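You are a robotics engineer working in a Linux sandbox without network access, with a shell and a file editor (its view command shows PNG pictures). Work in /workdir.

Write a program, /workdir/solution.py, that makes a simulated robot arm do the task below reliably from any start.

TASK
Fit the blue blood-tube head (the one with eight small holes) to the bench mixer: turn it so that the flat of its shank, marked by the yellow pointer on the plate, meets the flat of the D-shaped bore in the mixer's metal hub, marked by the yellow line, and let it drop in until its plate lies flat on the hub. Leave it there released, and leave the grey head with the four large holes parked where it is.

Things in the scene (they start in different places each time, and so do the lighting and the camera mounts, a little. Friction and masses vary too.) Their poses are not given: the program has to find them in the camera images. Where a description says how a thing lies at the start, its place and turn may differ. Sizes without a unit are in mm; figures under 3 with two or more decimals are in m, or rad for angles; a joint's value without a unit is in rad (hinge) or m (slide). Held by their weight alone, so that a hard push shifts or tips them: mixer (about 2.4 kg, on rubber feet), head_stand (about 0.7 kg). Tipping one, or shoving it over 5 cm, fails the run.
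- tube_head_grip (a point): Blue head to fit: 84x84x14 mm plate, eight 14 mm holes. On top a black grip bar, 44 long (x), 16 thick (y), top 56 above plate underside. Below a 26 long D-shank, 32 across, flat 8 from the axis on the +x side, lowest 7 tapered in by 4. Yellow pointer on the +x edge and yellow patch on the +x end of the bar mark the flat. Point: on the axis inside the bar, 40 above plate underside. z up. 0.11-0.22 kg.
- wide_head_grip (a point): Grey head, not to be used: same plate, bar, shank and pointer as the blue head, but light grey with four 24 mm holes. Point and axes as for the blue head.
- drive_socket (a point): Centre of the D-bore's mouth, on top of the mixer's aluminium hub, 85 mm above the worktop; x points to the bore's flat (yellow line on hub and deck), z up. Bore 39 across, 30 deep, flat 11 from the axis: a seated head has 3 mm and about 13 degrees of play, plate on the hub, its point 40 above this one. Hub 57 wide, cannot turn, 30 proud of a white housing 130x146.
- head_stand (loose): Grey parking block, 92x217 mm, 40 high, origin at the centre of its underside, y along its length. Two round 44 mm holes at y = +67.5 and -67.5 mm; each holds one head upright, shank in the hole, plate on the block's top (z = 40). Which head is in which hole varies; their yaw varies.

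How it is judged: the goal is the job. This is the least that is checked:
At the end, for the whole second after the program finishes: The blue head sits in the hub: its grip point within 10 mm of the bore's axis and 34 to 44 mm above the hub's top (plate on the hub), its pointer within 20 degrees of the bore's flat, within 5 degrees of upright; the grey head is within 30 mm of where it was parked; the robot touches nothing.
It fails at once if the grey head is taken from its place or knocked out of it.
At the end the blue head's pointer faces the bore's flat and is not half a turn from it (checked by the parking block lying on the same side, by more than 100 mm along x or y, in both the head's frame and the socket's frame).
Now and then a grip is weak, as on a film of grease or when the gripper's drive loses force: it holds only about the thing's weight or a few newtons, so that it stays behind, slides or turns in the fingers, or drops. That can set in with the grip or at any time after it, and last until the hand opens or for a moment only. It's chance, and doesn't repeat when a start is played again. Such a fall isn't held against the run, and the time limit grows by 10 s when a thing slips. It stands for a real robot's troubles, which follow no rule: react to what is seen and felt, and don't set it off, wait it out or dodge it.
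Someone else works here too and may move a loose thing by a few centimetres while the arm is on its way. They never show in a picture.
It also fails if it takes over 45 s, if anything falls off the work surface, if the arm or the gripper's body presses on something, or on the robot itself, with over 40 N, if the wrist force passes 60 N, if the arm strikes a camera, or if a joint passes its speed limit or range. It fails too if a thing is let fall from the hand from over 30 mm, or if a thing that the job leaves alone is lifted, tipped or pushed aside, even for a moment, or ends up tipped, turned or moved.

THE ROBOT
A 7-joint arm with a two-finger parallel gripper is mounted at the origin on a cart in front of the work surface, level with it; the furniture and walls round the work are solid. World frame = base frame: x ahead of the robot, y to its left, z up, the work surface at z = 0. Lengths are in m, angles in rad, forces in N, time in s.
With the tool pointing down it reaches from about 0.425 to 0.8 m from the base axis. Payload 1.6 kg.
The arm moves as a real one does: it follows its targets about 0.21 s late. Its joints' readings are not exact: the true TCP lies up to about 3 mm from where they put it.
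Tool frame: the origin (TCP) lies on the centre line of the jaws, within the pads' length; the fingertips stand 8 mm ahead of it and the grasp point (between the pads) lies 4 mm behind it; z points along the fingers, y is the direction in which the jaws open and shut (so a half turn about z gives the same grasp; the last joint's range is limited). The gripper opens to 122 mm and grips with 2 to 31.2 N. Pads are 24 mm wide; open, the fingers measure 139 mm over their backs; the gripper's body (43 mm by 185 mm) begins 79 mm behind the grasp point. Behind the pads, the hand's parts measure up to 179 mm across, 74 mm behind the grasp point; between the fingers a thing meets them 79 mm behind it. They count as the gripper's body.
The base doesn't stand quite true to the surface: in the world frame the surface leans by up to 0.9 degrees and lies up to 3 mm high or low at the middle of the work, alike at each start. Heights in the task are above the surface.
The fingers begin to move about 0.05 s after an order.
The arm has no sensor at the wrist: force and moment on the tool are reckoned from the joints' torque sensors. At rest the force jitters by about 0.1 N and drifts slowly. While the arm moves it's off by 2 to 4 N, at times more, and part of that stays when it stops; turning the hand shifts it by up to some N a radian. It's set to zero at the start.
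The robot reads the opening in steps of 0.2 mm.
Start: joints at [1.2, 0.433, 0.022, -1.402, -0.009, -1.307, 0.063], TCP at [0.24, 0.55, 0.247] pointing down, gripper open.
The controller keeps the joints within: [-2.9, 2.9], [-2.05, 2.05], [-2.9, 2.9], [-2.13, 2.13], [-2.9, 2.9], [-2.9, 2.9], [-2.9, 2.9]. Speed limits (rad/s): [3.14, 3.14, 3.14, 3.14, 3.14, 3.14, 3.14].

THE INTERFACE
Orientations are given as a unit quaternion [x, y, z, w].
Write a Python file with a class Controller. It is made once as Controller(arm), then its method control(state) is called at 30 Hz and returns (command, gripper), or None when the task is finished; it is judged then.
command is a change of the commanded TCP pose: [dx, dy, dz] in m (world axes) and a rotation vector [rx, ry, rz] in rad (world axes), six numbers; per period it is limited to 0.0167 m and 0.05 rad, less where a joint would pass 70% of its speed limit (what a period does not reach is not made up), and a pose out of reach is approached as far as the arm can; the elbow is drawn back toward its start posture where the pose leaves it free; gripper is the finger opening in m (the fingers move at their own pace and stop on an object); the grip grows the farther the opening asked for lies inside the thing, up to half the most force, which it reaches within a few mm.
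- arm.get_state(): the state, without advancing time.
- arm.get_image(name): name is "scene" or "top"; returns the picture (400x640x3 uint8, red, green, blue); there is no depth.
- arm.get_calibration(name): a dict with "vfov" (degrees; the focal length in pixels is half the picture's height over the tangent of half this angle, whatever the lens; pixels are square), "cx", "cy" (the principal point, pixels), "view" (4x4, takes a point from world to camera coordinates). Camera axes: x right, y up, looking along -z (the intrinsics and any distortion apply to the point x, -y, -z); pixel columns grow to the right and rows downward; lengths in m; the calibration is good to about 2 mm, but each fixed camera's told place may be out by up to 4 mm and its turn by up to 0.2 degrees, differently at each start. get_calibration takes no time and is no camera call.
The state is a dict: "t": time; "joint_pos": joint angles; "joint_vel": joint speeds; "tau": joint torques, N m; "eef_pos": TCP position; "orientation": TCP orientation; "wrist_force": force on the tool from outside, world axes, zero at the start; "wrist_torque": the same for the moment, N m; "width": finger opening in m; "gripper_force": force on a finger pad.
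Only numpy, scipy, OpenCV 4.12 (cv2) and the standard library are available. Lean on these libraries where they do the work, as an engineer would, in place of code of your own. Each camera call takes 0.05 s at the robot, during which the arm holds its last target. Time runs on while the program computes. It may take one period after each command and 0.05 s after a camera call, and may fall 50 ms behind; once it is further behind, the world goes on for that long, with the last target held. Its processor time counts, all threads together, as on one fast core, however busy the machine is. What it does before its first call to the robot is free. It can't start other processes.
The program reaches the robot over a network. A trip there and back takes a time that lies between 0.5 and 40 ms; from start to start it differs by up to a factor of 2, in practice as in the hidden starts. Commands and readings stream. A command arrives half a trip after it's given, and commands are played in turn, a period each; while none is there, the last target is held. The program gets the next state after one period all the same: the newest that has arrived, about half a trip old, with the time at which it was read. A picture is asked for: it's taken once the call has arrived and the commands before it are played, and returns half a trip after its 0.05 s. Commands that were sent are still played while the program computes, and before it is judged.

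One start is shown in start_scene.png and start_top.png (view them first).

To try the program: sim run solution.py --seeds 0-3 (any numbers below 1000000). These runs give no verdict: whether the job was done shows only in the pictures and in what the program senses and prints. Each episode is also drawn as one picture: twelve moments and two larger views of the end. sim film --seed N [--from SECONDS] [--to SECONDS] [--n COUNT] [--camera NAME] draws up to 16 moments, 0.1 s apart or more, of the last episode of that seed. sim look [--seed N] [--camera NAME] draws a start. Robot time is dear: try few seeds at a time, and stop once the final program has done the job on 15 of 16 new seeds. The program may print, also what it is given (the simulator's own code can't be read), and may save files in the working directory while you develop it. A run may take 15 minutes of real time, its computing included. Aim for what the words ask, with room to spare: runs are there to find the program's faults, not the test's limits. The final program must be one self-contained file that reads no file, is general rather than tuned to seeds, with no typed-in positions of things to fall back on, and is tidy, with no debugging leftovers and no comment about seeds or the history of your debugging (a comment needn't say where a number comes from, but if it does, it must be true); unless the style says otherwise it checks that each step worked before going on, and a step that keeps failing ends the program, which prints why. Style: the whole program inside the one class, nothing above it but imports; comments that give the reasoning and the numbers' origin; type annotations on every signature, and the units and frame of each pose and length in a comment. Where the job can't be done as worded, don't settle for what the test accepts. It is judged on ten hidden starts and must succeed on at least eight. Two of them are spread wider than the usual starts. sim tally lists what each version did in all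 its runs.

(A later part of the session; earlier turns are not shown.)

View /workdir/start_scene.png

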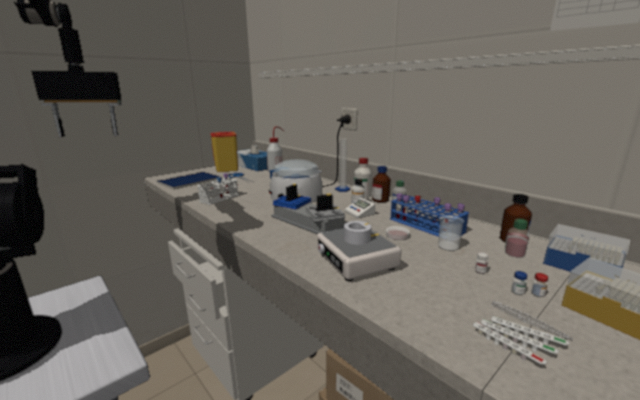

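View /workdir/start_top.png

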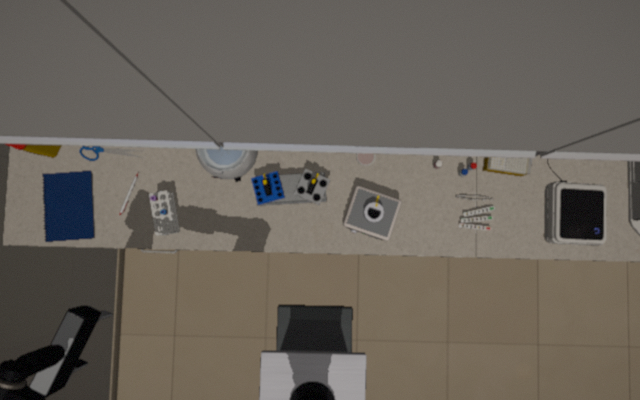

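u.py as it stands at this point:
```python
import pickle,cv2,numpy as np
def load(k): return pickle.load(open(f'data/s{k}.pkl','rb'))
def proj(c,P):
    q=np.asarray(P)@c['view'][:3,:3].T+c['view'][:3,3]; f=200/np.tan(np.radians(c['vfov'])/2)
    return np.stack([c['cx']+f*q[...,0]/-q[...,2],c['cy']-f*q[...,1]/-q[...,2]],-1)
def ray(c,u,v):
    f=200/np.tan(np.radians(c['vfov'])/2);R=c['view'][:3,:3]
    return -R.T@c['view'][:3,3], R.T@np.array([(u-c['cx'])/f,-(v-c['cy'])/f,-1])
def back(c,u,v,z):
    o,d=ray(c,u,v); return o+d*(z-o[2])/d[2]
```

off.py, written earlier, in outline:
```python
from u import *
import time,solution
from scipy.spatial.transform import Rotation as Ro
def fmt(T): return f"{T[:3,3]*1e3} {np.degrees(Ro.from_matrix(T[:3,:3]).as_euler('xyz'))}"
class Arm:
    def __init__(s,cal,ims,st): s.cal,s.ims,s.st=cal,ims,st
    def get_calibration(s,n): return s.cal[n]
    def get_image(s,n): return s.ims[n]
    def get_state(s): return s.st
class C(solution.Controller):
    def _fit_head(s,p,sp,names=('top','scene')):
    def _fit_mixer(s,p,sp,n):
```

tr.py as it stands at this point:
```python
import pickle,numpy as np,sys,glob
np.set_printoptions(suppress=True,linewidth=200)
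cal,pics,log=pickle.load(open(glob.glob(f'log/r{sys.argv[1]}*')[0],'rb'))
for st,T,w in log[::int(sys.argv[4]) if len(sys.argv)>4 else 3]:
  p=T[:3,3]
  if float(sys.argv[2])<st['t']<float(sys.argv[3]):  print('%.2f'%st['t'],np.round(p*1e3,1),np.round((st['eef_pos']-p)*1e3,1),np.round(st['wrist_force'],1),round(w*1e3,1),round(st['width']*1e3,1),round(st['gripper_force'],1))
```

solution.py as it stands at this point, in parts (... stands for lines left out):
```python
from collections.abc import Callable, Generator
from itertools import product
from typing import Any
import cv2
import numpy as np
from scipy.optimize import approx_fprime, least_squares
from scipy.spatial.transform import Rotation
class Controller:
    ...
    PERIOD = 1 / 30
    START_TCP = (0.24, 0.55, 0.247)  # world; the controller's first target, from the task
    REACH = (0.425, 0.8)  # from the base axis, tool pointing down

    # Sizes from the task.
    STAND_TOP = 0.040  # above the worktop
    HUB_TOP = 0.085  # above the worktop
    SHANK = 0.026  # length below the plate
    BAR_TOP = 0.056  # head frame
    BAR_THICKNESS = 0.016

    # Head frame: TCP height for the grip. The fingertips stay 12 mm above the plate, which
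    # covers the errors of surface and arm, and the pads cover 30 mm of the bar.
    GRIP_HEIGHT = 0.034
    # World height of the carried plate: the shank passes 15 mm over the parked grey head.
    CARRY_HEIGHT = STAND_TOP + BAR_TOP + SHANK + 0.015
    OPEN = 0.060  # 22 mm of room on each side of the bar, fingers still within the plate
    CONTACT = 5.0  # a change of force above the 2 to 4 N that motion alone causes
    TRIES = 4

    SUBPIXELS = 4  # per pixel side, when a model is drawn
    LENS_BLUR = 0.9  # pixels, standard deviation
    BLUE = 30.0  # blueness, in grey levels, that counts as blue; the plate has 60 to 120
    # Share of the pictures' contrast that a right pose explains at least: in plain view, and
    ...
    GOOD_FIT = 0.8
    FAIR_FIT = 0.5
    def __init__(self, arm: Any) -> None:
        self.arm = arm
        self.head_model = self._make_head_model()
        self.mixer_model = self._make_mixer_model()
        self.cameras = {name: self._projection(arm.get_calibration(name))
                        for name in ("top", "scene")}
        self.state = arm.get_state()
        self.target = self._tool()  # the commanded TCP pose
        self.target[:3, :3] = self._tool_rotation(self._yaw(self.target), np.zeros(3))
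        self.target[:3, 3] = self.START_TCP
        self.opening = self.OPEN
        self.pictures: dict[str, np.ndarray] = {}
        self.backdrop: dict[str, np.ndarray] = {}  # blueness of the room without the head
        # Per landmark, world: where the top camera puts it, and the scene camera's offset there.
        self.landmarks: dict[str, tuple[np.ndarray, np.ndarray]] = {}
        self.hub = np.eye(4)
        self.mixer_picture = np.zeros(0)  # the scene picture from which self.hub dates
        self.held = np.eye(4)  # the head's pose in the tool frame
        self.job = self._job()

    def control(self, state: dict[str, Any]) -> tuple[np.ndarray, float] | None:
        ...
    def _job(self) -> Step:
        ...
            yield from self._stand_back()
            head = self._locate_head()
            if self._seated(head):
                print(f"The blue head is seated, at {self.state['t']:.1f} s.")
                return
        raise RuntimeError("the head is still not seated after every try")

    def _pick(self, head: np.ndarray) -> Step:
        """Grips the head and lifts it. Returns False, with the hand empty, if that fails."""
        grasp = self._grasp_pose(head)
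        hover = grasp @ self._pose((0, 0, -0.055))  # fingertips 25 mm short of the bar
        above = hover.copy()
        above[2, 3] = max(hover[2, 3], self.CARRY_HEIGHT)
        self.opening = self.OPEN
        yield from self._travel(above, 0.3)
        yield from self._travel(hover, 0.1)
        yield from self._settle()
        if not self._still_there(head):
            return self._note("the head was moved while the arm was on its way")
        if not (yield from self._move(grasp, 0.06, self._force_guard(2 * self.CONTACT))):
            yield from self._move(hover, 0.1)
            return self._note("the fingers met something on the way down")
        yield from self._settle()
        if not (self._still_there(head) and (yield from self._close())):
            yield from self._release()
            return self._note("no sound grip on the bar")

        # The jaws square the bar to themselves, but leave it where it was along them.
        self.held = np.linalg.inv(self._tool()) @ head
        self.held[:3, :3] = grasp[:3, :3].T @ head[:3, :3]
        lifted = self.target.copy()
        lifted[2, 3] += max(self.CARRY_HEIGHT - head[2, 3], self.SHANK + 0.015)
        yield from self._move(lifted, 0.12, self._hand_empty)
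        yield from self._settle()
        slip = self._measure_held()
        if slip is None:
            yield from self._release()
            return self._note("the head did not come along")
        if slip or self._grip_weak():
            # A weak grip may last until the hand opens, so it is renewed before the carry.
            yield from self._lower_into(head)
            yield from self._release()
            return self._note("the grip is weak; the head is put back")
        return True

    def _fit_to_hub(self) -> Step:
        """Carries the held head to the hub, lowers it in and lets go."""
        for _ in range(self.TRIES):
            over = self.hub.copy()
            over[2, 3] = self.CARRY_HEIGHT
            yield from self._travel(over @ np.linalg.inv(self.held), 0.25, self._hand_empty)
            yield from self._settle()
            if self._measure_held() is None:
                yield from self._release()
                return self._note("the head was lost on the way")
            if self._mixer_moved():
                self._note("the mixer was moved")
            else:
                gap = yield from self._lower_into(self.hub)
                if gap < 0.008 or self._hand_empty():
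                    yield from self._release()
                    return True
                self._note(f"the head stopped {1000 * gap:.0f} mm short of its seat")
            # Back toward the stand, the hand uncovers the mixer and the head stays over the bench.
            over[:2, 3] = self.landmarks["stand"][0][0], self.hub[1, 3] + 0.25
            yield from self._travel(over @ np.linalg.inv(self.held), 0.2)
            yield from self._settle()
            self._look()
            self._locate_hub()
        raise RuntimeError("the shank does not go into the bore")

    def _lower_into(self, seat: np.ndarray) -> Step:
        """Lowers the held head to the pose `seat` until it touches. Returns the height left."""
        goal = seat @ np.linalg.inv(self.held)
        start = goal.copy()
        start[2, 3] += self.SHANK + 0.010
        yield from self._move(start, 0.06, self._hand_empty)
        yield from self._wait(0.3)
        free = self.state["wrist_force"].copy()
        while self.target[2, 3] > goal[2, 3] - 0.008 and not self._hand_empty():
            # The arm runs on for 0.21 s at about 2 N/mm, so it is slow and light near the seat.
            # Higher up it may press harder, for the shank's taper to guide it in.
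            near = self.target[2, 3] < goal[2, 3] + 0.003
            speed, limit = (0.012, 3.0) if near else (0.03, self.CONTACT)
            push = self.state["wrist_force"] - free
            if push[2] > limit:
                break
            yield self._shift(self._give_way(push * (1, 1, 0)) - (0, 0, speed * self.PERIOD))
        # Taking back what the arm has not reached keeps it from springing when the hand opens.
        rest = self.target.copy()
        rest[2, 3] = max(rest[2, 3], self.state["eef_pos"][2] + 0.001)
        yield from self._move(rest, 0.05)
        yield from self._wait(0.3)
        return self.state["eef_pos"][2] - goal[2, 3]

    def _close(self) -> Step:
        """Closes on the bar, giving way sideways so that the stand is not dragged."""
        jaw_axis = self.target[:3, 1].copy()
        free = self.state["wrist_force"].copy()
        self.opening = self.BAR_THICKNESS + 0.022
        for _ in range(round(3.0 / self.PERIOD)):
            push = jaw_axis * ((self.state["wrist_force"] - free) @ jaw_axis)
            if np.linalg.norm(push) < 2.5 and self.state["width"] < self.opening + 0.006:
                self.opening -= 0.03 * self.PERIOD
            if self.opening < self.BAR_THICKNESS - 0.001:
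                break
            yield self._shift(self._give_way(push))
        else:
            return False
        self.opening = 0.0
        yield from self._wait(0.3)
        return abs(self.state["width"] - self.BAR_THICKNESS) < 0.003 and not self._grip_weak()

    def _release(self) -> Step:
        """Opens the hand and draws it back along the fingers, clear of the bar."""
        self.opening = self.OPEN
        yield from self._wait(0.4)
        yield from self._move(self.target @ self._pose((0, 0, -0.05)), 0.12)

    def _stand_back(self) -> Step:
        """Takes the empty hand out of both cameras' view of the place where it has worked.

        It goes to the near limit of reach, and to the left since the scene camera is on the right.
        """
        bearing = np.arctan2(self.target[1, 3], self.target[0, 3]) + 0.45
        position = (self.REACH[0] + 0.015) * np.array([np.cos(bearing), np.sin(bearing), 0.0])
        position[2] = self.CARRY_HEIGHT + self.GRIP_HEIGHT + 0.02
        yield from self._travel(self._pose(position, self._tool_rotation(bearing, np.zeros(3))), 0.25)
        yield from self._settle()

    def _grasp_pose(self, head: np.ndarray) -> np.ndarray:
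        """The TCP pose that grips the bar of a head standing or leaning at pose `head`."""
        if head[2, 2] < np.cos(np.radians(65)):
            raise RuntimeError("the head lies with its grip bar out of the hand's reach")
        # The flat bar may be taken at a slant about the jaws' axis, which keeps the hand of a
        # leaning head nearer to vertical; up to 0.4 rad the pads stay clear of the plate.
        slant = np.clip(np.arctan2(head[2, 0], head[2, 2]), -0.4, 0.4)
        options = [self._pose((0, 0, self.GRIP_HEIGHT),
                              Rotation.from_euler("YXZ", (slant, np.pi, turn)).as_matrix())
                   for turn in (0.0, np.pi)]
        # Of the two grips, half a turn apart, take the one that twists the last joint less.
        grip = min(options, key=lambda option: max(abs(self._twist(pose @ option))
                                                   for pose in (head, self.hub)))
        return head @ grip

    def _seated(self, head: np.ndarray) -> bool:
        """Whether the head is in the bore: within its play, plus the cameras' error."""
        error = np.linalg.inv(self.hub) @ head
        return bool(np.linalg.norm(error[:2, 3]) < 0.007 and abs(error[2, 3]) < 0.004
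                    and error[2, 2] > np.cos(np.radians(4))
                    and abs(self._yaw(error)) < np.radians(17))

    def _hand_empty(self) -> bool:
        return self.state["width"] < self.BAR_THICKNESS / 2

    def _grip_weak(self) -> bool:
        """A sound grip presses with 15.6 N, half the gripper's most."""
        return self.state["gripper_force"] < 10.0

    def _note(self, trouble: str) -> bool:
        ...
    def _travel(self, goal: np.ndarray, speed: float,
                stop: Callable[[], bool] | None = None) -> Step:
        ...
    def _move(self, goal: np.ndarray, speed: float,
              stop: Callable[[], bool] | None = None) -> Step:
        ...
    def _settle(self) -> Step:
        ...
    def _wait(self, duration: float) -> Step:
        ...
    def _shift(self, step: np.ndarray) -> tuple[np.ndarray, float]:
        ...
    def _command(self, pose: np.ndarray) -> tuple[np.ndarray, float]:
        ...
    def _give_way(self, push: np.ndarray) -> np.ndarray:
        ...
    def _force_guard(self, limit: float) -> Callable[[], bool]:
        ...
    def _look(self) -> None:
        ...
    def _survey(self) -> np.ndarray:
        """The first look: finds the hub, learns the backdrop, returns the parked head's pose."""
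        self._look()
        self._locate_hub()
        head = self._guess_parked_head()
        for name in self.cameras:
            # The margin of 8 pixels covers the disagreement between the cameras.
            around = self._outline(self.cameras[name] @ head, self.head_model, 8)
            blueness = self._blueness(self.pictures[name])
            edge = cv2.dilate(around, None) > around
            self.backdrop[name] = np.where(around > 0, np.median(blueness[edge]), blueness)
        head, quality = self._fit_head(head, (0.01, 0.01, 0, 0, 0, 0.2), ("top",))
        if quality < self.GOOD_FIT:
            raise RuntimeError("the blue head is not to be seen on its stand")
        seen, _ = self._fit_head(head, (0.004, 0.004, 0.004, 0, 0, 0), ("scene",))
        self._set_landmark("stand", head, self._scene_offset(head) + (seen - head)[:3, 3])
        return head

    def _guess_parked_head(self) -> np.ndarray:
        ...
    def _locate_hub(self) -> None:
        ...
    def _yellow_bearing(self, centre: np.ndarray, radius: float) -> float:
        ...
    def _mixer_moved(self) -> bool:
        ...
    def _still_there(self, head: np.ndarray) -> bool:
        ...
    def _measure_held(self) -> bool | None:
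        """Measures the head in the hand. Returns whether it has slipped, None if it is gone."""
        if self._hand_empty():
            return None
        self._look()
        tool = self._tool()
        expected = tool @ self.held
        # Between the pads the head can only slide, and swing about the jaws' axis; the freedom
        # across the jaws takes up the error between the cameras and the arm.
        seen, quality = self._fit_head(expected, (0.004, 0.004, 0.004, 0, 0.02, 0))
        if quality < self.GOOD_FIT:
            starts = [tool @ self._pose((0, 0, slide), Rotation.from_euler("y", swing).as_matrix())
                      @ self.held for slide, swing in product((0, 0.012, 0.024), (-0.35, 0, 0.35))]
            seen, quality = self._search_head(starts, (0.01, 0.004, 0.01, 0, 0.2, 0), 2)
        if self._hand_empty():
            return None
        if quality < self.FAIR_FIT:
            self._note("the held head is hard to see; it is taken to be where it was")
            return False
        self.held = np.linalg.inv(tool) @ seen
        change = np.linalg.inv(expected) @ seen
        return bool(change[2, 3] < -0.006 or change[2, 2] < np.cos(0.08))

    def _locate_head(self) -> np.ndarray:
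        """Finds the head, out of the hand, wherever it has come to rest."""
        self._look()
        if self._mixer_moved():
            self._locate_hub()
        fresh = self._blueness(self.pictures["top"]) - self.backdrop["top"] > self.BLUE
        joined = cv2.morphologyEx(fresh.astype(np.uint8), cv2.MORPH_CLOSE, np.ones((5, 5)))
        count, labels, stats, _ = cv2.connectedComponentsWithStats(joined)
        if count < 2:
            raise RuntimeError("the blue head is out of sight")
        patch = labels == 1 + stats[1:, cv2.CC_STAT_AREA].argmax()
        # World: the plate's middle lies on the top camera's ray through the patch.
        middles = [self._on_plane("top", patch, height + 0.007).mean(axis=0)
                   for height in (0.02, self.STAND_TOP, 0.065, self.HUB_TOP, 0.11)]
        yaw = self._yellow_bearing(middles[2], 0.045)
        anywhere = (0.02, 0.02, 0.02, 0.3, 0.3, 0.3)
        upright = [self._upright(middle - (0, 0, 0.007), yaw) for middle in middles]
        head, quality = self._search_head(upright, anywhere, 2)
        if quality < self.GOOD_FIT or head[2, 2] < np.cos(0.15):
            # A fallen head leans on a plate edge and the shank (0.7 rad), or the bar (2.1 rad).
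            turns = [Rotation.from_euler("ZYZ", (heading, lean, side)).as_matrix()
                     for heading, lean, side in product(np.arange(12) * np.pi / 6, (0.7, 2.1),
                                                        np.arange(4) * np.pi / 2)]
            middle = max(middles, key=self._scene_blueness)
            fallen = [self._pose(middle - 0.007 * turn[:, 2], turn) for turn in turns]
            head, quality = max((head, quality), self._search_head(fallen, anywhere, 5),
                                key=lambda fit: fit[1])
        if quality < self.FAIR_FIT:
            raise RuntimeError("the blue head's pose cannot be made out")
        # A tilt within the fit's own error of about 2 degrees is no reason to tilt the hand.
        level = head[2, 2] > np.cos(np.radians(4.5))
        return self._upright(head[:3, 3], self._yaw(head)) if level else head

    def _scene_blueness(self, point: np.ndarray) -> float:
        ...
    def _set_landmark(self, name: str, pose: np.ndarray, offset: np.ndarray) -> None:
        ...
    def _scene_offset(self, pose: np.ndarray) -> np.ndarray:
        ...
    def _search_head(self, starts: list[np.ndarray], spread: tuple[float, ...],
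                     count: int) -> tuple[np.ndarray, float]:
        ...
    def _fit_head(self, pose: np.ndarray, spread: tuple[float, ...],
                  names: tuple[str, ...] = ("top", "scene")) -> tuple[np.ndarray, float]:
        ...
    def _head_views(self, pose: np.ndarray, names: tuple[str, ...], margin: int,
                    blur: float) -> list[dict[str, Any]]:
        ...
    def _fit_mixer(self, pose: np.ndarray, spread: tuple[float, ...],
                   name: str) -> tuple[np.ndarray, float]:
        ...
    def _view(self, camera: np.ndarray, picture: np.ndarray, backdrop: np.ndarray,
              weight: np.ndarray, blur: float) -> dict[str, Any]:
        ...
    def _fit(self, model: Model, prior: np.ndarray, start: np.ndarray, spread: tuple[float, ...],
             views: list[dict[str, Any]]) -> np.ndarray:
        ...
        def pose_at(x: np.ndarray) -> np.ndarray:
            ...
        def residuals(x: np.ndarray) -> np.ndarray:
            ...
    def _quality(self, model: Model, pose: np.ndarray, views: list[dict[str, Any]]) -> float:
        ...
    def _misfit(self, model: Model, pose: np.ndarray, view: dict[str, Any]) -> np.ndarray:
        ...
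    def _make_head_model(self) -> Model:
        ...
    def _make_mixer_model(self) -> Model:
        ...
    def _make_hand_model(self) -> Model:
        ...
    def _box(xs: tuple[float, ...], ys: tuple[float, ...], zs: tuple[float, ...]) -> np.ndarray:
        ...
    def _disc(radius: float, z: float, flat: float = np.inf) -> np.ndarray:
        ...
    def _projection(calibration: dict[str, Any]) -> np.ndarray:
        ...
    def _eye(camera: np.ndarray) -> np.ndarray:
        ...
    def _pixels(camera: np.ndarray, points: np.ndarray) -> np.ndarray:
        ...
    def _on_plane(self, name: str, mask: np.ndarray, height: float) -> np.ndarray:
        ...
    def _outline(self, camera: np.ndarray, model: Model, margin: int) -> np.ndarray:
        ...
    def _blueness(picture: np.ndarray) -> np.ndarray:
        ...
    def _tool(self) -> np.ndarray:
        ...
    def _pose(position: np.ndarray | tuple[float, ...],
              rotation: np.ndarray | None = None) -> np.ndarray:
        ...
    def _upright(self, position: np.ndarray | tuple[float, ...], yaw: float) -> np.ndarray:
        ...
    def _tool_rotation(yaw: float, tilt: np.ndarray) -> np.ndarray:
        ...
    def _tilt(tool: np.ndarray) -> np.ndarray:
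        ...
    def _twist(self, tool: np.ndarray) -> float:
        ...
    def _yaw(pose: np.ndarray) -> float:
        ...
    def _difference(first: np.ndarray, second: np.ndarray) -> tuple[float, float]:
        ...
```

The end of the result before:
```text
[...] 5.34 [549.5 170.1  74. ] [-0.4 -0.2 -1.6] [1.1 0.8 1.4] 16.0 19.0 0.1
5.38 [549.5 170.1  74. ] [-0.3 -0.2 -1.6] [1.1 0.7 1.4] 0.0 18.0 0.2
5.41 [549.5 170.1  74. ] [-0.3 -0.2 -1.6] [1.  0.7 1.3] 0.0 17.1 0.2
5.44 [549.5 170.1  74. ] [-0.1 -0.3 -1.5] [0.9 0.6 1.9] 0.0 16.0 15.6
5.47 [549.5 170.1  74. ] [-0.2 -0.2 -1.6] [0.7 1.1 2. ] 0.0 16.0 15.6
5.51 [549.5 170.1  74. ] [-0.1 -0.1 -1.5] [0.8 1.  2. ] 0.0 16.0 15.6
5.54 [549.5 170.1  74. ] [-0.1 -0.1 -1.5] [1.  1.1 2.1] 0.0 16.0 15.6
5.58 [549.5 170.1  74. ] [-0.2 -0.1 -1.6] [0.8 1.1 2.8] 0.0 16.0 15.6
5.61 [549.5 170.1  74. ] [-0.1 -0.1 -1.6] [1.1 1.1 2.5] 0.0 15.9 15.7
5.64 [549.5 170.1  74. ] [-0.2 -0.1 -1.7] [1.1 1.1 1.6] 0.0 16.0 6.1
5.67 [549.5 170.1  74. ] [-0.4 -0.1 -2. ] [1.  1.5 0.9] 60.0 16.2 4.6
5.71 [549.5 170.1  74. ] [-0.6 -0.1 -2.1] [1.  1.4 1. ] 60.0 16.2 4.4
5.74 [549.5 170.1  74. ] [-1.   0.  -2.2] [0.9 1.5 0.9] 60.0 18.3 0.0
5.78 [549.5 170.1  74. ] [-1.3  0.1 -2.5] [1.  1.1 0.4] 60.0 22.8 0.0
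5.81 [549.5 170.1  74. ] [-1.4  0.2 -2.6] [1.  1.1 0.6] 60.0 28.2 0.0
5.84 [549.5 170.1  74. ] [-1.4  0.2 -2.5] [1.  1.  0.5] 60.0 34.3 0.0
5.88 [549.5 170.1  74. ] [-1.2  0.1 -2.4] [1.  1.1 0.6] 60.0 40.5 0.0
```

```bash
cd /workdir; python3 - <<'E'
import pickle,numpy as np,glob
from u import *
from scipy.spatial.transform import Rotation as R
from scipy.optimize import least_squares
P=[];Z=[];Q=[]
for f in glob.glob('log/r*'):
    cal,pics,log=pickle.load(open(f,'rb'))
    g=[st['gripper_force'] for (st,T,w),(_,_,w0) in zip(log[8:],log) if w==0 and w0==0 and st['width']>.015]
    print(f,np.round(np.percentile(g,[0,1,5,50,100]),2))
    for st,T,w in log[::5]:
        P.append(st['eef_pos']);Z.append(R.from_quat(st['orientation']).as_matrix()[:,2]);Q.append(st['joint_pos'])
P,Z,Q=map(np.array,(P,Z,Q))
d=lambda x:np.linalg.norm(P-x[0]*Z-[0,0,x[1]],axis=1)
r=least_squares(lambda x:d(x)-np.sqrt(x[2]**2+x[3]**2+2*x[2]*x[3]*np.cos(Q[:,3])),[.28,.3,.4,.38]);print(r.x,np.abs(r.fun).max())
x=r.x;print([np.sqrt(x[2]**2+x[3]**2+2*x[2]*x[3]*np.cos(q)) for q in(0,.4,.6,2.0,2.13)])
d=load(0)
for z in (.1,.12,.14,.16):
    p=back(d['ctop'],234,160,z);print(p,proj(d['cscene'],p))
E
```

```text
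log/r101658_43.pkl [ 0.    0.   15.55 15.57 15.57]
log/r425074_335.pkl [15.55 15.55 15.55 15.55 15.57]
log/r851488_530.pkl [12.91 12.92 12.92 15.58 15.59]
log/r837874_825.pkl [15.51 15.51 15.51 15.51 15.55]
log/r993633_17.pkl [15.57 15.58 15.58 15.58 15.6 ]
log/r212746_218.pkl [ 0.   0.   0.  15.6 15.6]
[0.26754321 0.17375157 0.50722197 0.38218214] 0.016174309667339792
[np.float64(0.889404105280248), np.float64(0.8720291418277505), np.float64(0.850483315281851), np.float64(0.49193109591770223), np.float64(0.44458611885011284)]
[0.74554393 0.27008532 0.1       ] [296.78008649 165.2961803 ]
[0.74188325 0.26632238 0.12      ] [296.3183705  159.79088298]
[0.73822256 0.26255945 0.14      ] [295.84681128 154.1682194 ]
[0.73456188 0.25879652 0.16      ] [295.36509068 148.42439596]
```

```bash
cd /workdir; python3 - <<'E'
s=open('solution.py').read()
def rep(a,b):
    global s
    assert s.count(a)==1,a
    s=s.replace(a,b)
def between(a,b,new):
    global s
    i=s.index(a);j=s.index(b,i);s=s[:i]+new+s[j:]
between("    def _pick(","    def _fit_to_hub",'''    def _pick(self, head: np.ndarray) -> Step:
        """Grips the head and lifts it. Returns False, with the hand empty, if that fails."""
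        grip = self._choose_grip(head)
        self.held = np.linalg.inv(grip)
        grasp = head @ grip
        hover = grasp @ self._pose((0, 0, -self.STANDOFF))
        above = hover.copy()
        above[2, 3] = max(hover[2, 3], self.CARRY_HEIGHT)
        self.opening = self._bar_width() + 2 * self.FINGER_ROOM
        yield from self._travel(above, 0.3)
        yield from self._move(hover, 0.1, self._force_guard(2 * self.CONTACT))
        yield from self._settle()
        if not self._still_there(head):
            return self._note("the head was moved while the arm was on its way")
        if not (yield from self._move(grasp, 0.06, self._force_guard(2 * self.CONTACT))):
            yield from self._move(hover, 0.1)
            return self._note("the fingers met something on the way down")
        yield from self._settle()
        if not (self._still_there(head) and (yield from self._grip())):
            yield from self._release()
            return self._note("no sound grip on the bar")

        # The jaws square the bar to themselves, but leave it where it was along them.
        self.held[:3, 3] = (np.linalg.inv(self._tool()) @ head)[:3, 3]
        lifted = self.target.copy()
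        lifted[2, 3] += max(self.CARRY_HEIGHT - head[2, 3], self.SHANK + 0.015)
        firm = yield from self._move(lifted, 0.12, self._grip_weak)
        yield from self._settle()
        slipped = self._measure_held()
        if slipped is None:
            yield from self._release()
            return self._note("the head did not come along")
        if slipped or not firm or self._grip_weak():
            # A weak grip may last until the hand opens, so it is renewed before the carry.
            yield from self._lower_into(head)
            yield from self._release()
            return self._note("the grip is weak; the head is put back")
        return True

''')
rep("        start[2, 3] += self.SHANK + 0.010\n","        start[2, 3] = min(goal[2, 3] + self.SHANK + 0.010, self.target[2, 3])\n")
between("    def _close(","    def _stand_back",'''    def _grip(self) -> Step:
        """Closes on the bar, and once more if the pads press weakly. Returns whether it holds."""
        for _ in range(2):
            if not (yield from self._close()):
                return False
            if not self._grip_weak():
                return True
            self._note("the pads press weakly")
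        return False

    def _close(self) -> Step:
        """Closes, giving way sideways so as not to drag the stand. Returns if it met the bar."""
        width, jaw_axis = self._bar_width(), self.target[:3, 1].copy()
        # Quickly to 11 mm a side, about the most that cameras and arm err together; then slowly.
        self.opening = width + 0.022
        yield from self._wait(0.2)
        free = self.state["wrist_force"].copy()
        for _ in range(round(3.0 / self.PERIOD)):
            push = jaw_axis * ((self.state["wrist_force"] - free) @ jaw_axis)
            if np.linalg.norm(push) < 2.5:
                self.opening -= 0.03 * self.PERIOD
            if self.opening < width - 0.001:
                self.opening = 0.0
                yield from self._wait(0.4)
                return abs(self.state["width"] - width) < 0.003
            yield self._shift(self._give_way(push))
        return False

    def _release(self) -> Step:
        """Opens the hand and draws it back along the fingers, clear of the bar."""
        self.opening = self._bar_width() + 2 * self.FINGER_ROOM
        yield from self._wait(0.4)
        yield from self._move(self.target @ self._pose((0, 0, -self.STANDOFF)), 0.12)

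''')
between("    def _grasp_pose(","    def _seated",'''    def _choose_grip(self, head: np.ndarray) -> np.ndarray:
        """The TCP's pose, in the head frame, that suits both the pick at `head` and the hub.

        The bar can be taken across its thickness or its length, from either side, and at a
        slant about the jaws' axis. An upright head gets the plain grip across the thickness;
        the others let a fallen, leaning head be taken with the hand near vertical.
        """
        options = []
        for quarter, slant in product(range(4), np.linspace(-0.6, 0.6, 13)):
            turn = Rotation.from_euler("ZYX", (quarter * np.pi / 2, slant, np.pi))
            grip = self._pose((0, 0, self.GRIP_HEIGHT), turn.as_matrix())
            poses = (head @ grip, head @ grip @ self._pose((0, 0, -self.STANDOFF)), self.hub @ grip)
            if all(self._reachable(pose) for pose in poses):
                tilt = max(np.linalg.norm(self._tilt(pose)) for pose in poses)
                twist = max(abs(self._twist(pose)) for pose in poses)
                options.append((tilt + 0.05 * twist + 0.15 * (quarter % 2), grip))
        if not options:
            raise RuntimeError("the head lies so that the hand cannot take its grip bar")
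        return min(options, key=lambda option: option[0])[1]

    def _reachable(self, tool: np.ndarray) -> bool:
        """Whether the arm can hold a TCP pose, short of its limits and with the body off the bench.

        The wrist's and shoulder's places and the span were fitted to the arm's own readings.
        """
        span = np.linalg.norm(tool[:3, 3] - 0.27 * tool[:3, 2] - (0, 0, 0.17))
        return bool(0.45 < span < 0.86 and -tool[2, 2] > np.cos(0.9)
                    and abs(self._twist(tool)) < 2.75)

    def _jaw_axis(self) -> np.ndarray:
        """Head frame: the unit vector, x or y, along which the jaws close on the bar."""
        return np.abs(self.held[1, :3]).round()

    def _bar_width(self) -> float:
        """The bar's size between the jaws."""
        return float(self._jaw_axis()[:2] @ self.BAR_SIZE)

''')
rep("    BAR_THICKNESS = 0.016\n","    BAR_SIZE = (0.044, 0.016)  # along the head's x and y\n")
rep("    OPEN = 0.060  # 22 mm of room on each side of the bar, fingers still within the plate\n","    STANDOFF = 0.055  # back along the fingers from a grip: the tips are 25 mm clear of the bar\n    FINGER_ROOM = 0.018  # on each side of the bar, with the hand open\n")
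rep("self.opening = self.OPEN\n        self.pictures",'self.opening = self.state["width"]\n        self.pictures')
rep("< self.BAR_THICKNESS / 2","< min(self.BAR_SIZE) / 2")
rep('''most."""
        return self.state["gripper_force"] < 10.0''','''most, steady to 0.1 N."""
        return self.state["gripper_force"] < 14.0''')
rep('''        seen, quality = self._fit_head(expected, (0.004, 0.004, 0.004, 0, 0.02, 0))
''','''        seen, quality = self._fit_head(expected, (0.004, 0.004, 0.004, *0.02 * self._jaw_axis()))
''')
rep('''            seen, quality = self._search_head(starts, (0.01, 0.004, 0.01, 0, 0.2, 0), 2)
        if self._hand_empty():
            return None
''','''            seen, quality = self._search_head(starts, (0.01, 0.01, 0.01, *0.2 * self._jaw_axis()), 2)
''')
rep('''        if self._hand_empty():
            return None
        self._look()
''','''        self._look()
        if self._hand_empty():
            return None
''')
rep('''        if self._mixer_moved():
            self._locate_hub()
        fresh''','''        fresh''')
open('solution.py','w').write(s)
E
cat solution.py devtail.py droptail.py > drop.py; sim run drop.py --seeds 20,22,23,24 | grep -v look
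```

```text
seed 20: stopped at 45.00 s: out of time (45.0 s, 1.97 s of it while the program computed)
  peaks (forces smoothed over 0.04 s; joint_speed as a share of its limit): {'wrist_N': 2.47, 'joint_speed': 0.5}; upsets: ['mixer was moved 26 mm at 2.4 s']
  printed:
    id 212746_913
    head [574.8  66.   40. ] [  0.   0. -22.] hub [ 634.1 -157.5   85. ] [0.  0.  1.3]
     6.2 close True [0. 0. 0.] Fmax [1.  0.6 1.5] 15.6
    DROP 8.4417 0.5065559683606577 [ 0.6 -0.   0.2]
    At 10.4 s: the head was lost on the way.
     rel [ 42.9 227.9 -54.5] [ -2.7 -50.4  91.3]
     18.8 close False [0. 0. 0.] Fmax [0.6 0.4 0.4] 15.6
    At 19.8 s: no sound grip on the bar.
     rel [ 42.2 227.3 -54.1] [ -2.7 -51.2  90. ]
     29.5 close False [0. 0. 0.] Fmax [0.4 0.6 0.5] 15.6
    At 30.5 s: no sound grip on the bar.
     rel [ 42.3 227.1 -54.1] [  3.4  52.3 -90.4]
     40.1 close False [0. 0. 0.] Fmax [1.3 1.2 2. ] 15.6
    At 41.1 s: no sound grip on the bar.
     rel [ 42.5 227.3 -54.6] [ -1.3 -49.2  87.8]
seed 22: ran (28.91 s, 2.2 s of it while the program computed)
  peaks (forces smoothed over 0.04 s; joint_speed as a share of its limit): {'wrist_N': 35.78, 'joint_speed': 0.48}
  printed:
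    id 046813_259
    head [524.3 190.2  40. ] [  0.    0.  -24.2] hub [ 677.1 -161.2   85. ] [0.  0.  6.9]
     5.8 close True [0. 0. 0.] Fmax [0.6 0.7 1.9] 15.6
    DROP 8.0167 0.2607623189970391 [0.6 0.1 0.2]
    At 10.0 s: the head was lost on the way.
     rel [ 39.4 170.  -26.7] [  5.7 -61.3  18. ]
    At 17.1 s: no sound grip on the bar.
     rel [ 41.1 169.6 -45.2] [  6.9 -59.4  17.1]
    Giving up at 27.6 s: the arm cannot reach the pose it needs
seed 23: ran (1.73 s, 0.32 s of it while the program computed)
  peaks (forces smoothed over 0.04 s; joint_speed as a share of its limit): {'wrist_N': 0.04, 'joint_speed': 0.0}
  printed:
    id 546807_220
    Giving up at 0.0 s: the mixer's hub is not to be seen
seed 24: ran (34.68 s, 1.87 s of it while the program computed)
  peaks (forces smoothed over 0.04 s; joint_speed as a share of its limit): {'wrist_N': 5.86, 'joint_speed': 0.43}; upsets: ['mixer was moved 35 mm at 8.3 s']
  printed:
    id 035666_956
    head [533.3 165.5  40. ] [  0.    0.  -16.2] hub [ 685.9 -157.1   85. ] [0.  0.  0.2]
     5.9 close True [0. 0. 0.] Fmax [0.3 1.1 1.6] 15.6
    DROP 8.5167 0.6318406430451716 [ 0.6 -0.   0.2]
    At 10.5 s: the head was lost on the way.
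     rel [-10.6 116.7 -60.4] [-41.5  -0.8 -14. ]
     19.0 close True [0. 0. 0.] Fmax [1.3 0.7 1. ] 15.2
    At 22.2 s: the mixer was moved.
     29.0 lower gap 2.5 Fmax [2.5 2.6 5.3] Fend [-1.2  2.3  4.7]
     rel [0.2 1.5 0.2] [0.  0.  3.9]
    The blue head is seated, at 33.0 s.
seed 20 drawn, picture: /workdir/pics/film_22_20.png
seed 22 drawn, picture: /workdir/pics/film_22_22.png
seed 24 drawn, picture: /workdir/pics/film_22_24.png
4 run
```

View /workdir/pics/film_22_20.png

View /workdir/pics/film_22_22.png

```bash
cd /workdir; cat > rp.py <<'E'
from off import *
import glob,sys
def get(i):
    cal,pics,log=pickle.load(open(glob.glob(f'log/r{i}*')[0],'rb'));a=Arm(cal,pics[0][1],pics[0][0]);return C(a),a,pics,log
E
OMP_NUM_THREADS=1 python3 - <<'E'
from rp import *
c,a,pics,log=get('546807')
try:c._survey()
except Exception as e:print(e)
cv2.imwrite('a.png',cv2.resize(np.hstack([pics[0][1]['top'][130:270,200:440],pics[0][1]['scene'][160:300,220:460]]),None,fx=3.5,fy=3.5,interpolation=cv2.INTER_CUBIC)[...,::-1])
E
python3 tr.py 046813 13 28 8
```

View /workdir/a.png

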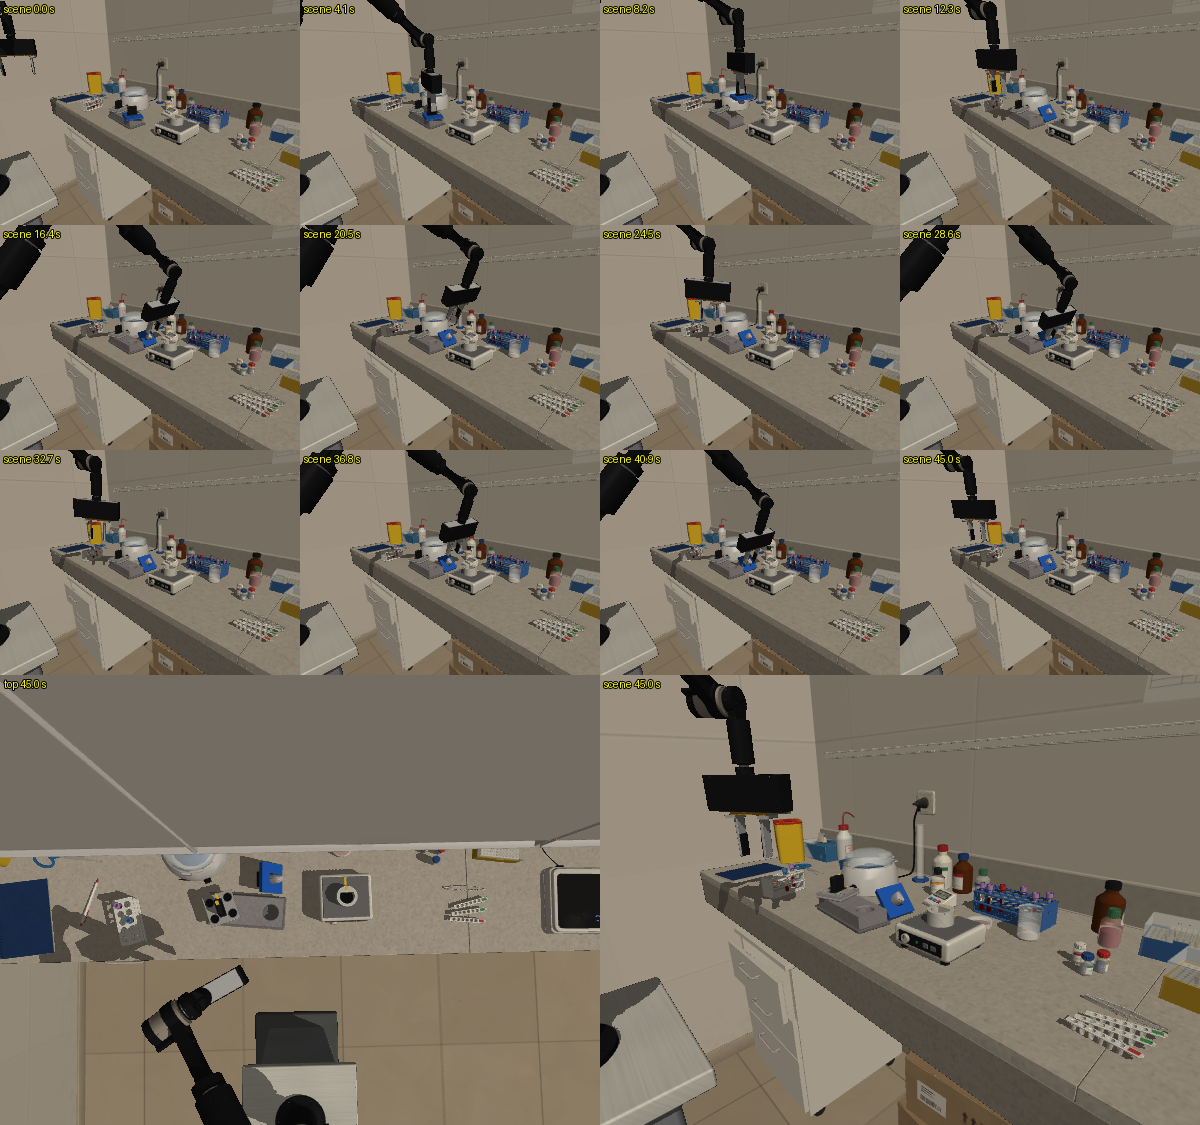

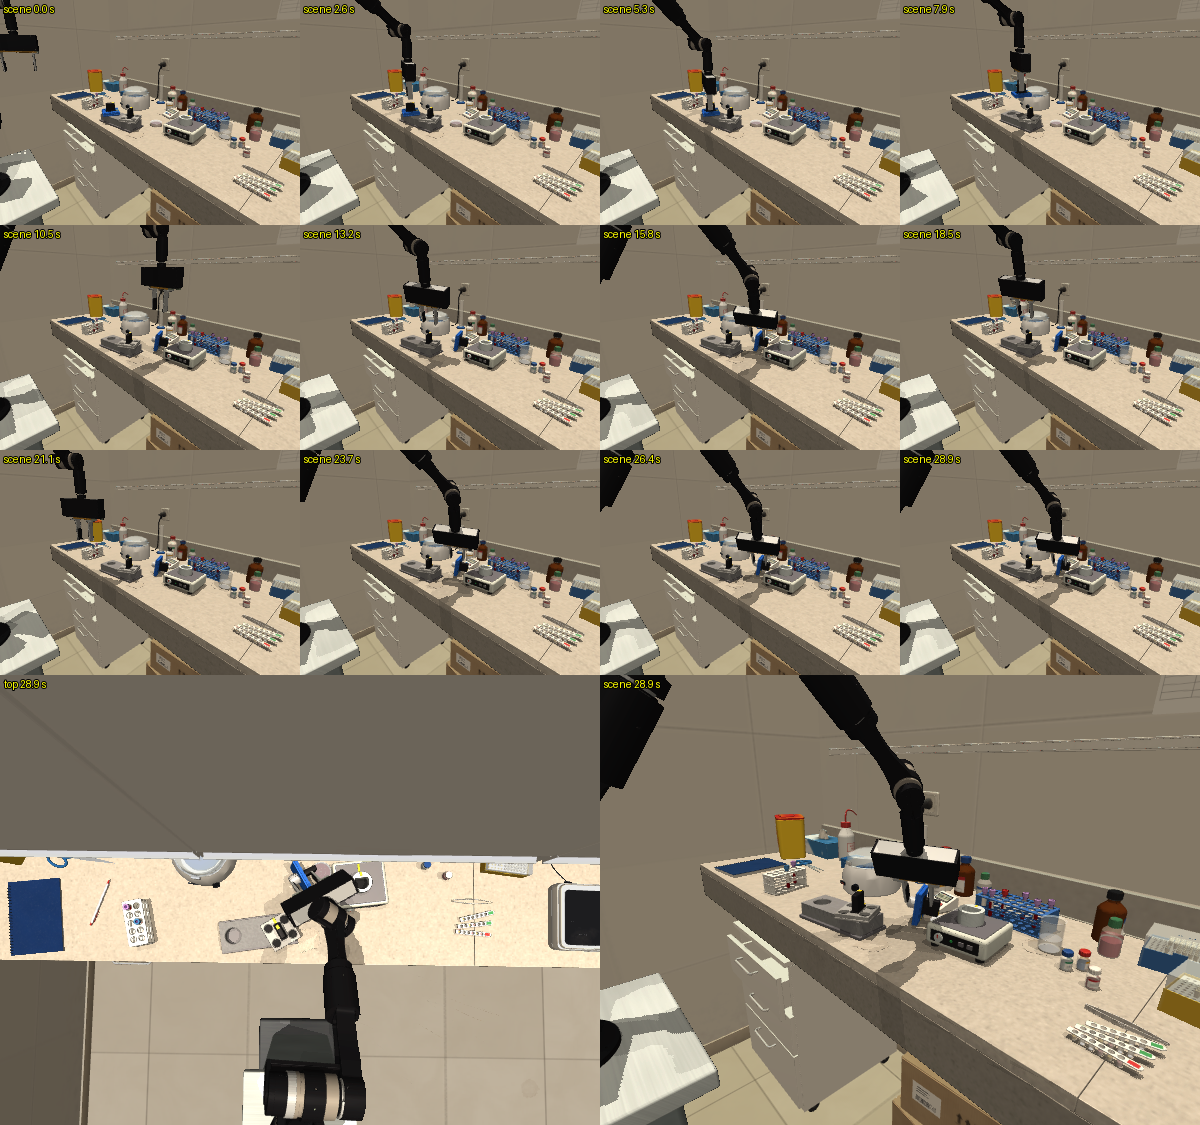

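```text
   mixer top [ 655.8 -247.5   85. ] [  0.    0.  -17.8] d [ 1.8 -0.9  0. ] q 0.795 t 0.14
   mixer top [678.6 229.9  85. ] [   0.     0.  -179.5] d [ 4.6 -6.5  0. ] q 0.256 t 0.15
   mixer top [709.6 203.5  85. ] [  0.    0.  -89.3] d [-30.8  11.6   0. ] q 0.253 t 0.17
the mixer's hub is not to be seen
13.15 [586.8  19.9 151. ] [-57.9  39.1  10. ] [-1.6  1.3 -0.1] 52.0 51.9 0.0
13.42 [635.3 -13.  139.4] [-43.7  26.9   5.8] [-1.5  1.6 -0.4] 52.0 51.9 0.0
13.68 [645.5 -19.9 133.5] [-15.6  -4.4   1.6] [-1.4  0.9  0.5] 52.0 51.9 0.0
13.95 [645.5 -19.9 120.8] [-3.9 -5.   6.3] [-1.4  1.7  1. ] 52.0 51.9 0.0
14.22 [645.5 -19.9 120.8] [ 0.3 -0.9  1.4] [-1.8  1.   0.4] 52.0 51.9 0.0
14.61 [646.3 -19.4 119.3] [-0.4 -0.8  1.7] [-1.5  0.4  0.5] 52.0 51.9 0.0
14.88 [654.  -14.2 105. ] [-6.6 -5.9 10.2] [-1.7 -0.5  1.2] 52.0 51.9 0.0
15.14 [664.2  -7.3  85.8] [-11.   -5.4  12. ] [-0.8  0.7  1.4] 52.0 51.9 0.0
15.41 [670.2  -3.3  74.7] [-5.7 -2.8  7.5] [-1.4  0.1  0.8] 52.0 51.9 0.0
15.68 [670.2  -3.2  74.5] [-1.2 -0.2  0.6] [-2.2  0.1  0.6] 52.0 51.9 0.0
16.12 [670.2  -3.2  74.5] [-0.3  1.3 -0.3] [-1.3 -0.3  0.4] 52.0 51.9 0.0
16.38 [670.2  -3.2  74.5] [-0.2  1.6 -0.3] [-1.  -0.   0.3] 52.0 51.9 0.0
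16.65 [665.6  -6.4  83.3] [ 4.6  3.3 -9. ] [-1.3  0.6  0.2] 52.0 51.9 0.0
16.92 [650.2 -16.8 112. ] [ 12.5  10.1 -24.4] [-0.2  2.3 -1.1] 52.0 51.9 0.0
17.18 [645.5 -19.9 124.9] [  4.2   1.7 -10.8] [-0.6  0.5  0.2] 52.0 51.9 0.0
17.45 [645.5 -19.9 156.6] [ -3.7  -1.6 -27.9] [-0.   1.2 -1.9] 52.0 51.9 0.0
17.72 [643.9 -18.6 171.1] [  0.8  -1.9 -11.1] [ 0.1  0.8 -0.5] 52.0 51.9 0.0
17.98 [610.7   8.5 173.9] [ 28.3 -22.6  -1.7] [0.6 0.4 0.1] 52.0 51.9 0.0
18.25 [549.6  58.4 178.9] [ 50.5 -37.7  -1.8] [0.7 0.5 0.7] 52.0 51.9 0.0
18.52 [481.  114.4 184.5] [ 57.1 -37.6  -1.8] [ 1.  -1.3  0.7] 52.0 51.9 0.0
18.78 [425.1 160.2 189.1] [ 45.6 -24.5  -0.9] [-0.2 -1.3 -0. ] 52.0 51.9 0.0
19.05 [401.9 179.1 191. ] [19.1 -5.3  1.1] [-0.9  0.8 -0.5] 52.0 51.9 0.0
19.32 [401.9 179.1 191. ] [1.6 4.4 1.6] [-1.3  1.5 -0.8] 52.0 51.9 0.0
21.12 [403.5 177.8 190.6] [-2.2  1.4 -0.3] [-1.5  1.4  0.3] 52.0 51.9 0.0
21.39 [437.3 150.6 183.3] [-27.1  23.6   5.5] [-2.3  2.3  1.7] 52.0 51.9 0.0
21.66 [499.4 100.7 169.7] [-49.1  42.1   9.8] [-1.7  2.1  1.2] 52.0 51.9 0.0
21.93 [569.1  44.7 154.5] [-59.2  48.    8.5] [-0.8  2.1 -0. ] 52.0 51.9 0.0
22.19 [626.   -1.1 142.1] [-49.6  36.9   5.9] [-0.9  1.9 -0.8] 52.0 51.9 0.0
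22.46 [649.5 -20.  137. ] [-24.7   4.   -0.9] [-0.4  1.4 -0.6] 52.0 51.9 0.0
22.73 [649.5 -20.  117. ] [-6.3 -7.2 12.8] [-0.5  0.6  0.4] 52.0 51.9 0.0
22.99 [649.5 -20.  104. ] [ 0.8 -1.1  9.4] [-0.4  0.4  0.4] 52.0 51.9 0.0
23.26 [649.5 -20.  104. ] [ 0.  -0.1  0.9] [-0.9  0.7  0.3] 52.0 51.9 0.0
23.73 [650.8 -19.1 101.4] [-1.6 -0.8  2.2] [-0.9  0.9  0.6] 52.0 51.9 0.0
24.00 [658.6 -13.5  85.5] [-7.2 -5.6 11.1] [-1.4  0.4  1.6] 52.0 51.9 0.0
24.27 [668.   -6.7  66.3] [-9.9 -6.2 12.5] [-1.6  0.3  0.5] 52.0 51.9 0.0
24.53 [672.5  -3.4  56.9] [-1.3 -3.7 10.2] [-3.4  1.6  9.7] 52.0 51.9 4.4
24.80 [672.5  -3.4  56.9] [ 7.6 -1.9  9.5] [-4.7  1.1 14.3] 52.0 51.9 6.6
25.07 [679.9  -4.9  65.2] [ 1.1 -0.2  1.2] [-5.9  0.2 15.1] 52.0 51.9 7.1
25.33 [672.5  -3.4  56.9] [ 9.  -1.6  9.1] [-6.7 -0.1 21.9] 52.0 51.9 10.0
25.60 [672.5  -3.4  56.9] [ 9.3 -1.5  9.1] [-8.2  0.1 24.1] 52.0 51.9 11.4
25.87 [679.5  -4.5  63.7] [ 2.4 -0.4  2.4] [-8.4 -0.1 24.6] 52.0 51.9 11.7
26.13 [672.5  -3.4  56.9] [ 9.9 -1.4  8.8] [-8.3  0.1 30.3] 52.0 51.9 14.0
26.40 [672.5  -3.4  56.9] [ 9.8 -1.4  8.7] [-7.5 -0.1 32. ] 52.0 51.9 14.5
26.67 [678.2  -4.2  62. ] [ 4.1 -0.6  3.6] [-6.7 -0.  32. ] 52.0 51.9 14.4
26.93 [672.5  -3.4  56.9] [ 9.4 -1.4  8.7] [-1.  -0.  30.7] 52.0 51.9 12.7
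27.20 [672.5  -3.4  56.9] [ 9.2 -1.4  8.6] [ 0.8 -0.3 30.2] 52.0 51.9 12.3
27.47 [676.4  -4.   60.5] [ 5.3 -0.8  5. ] [ 1.5 -0.4 30. ] 52.0 52.1 12.1
```

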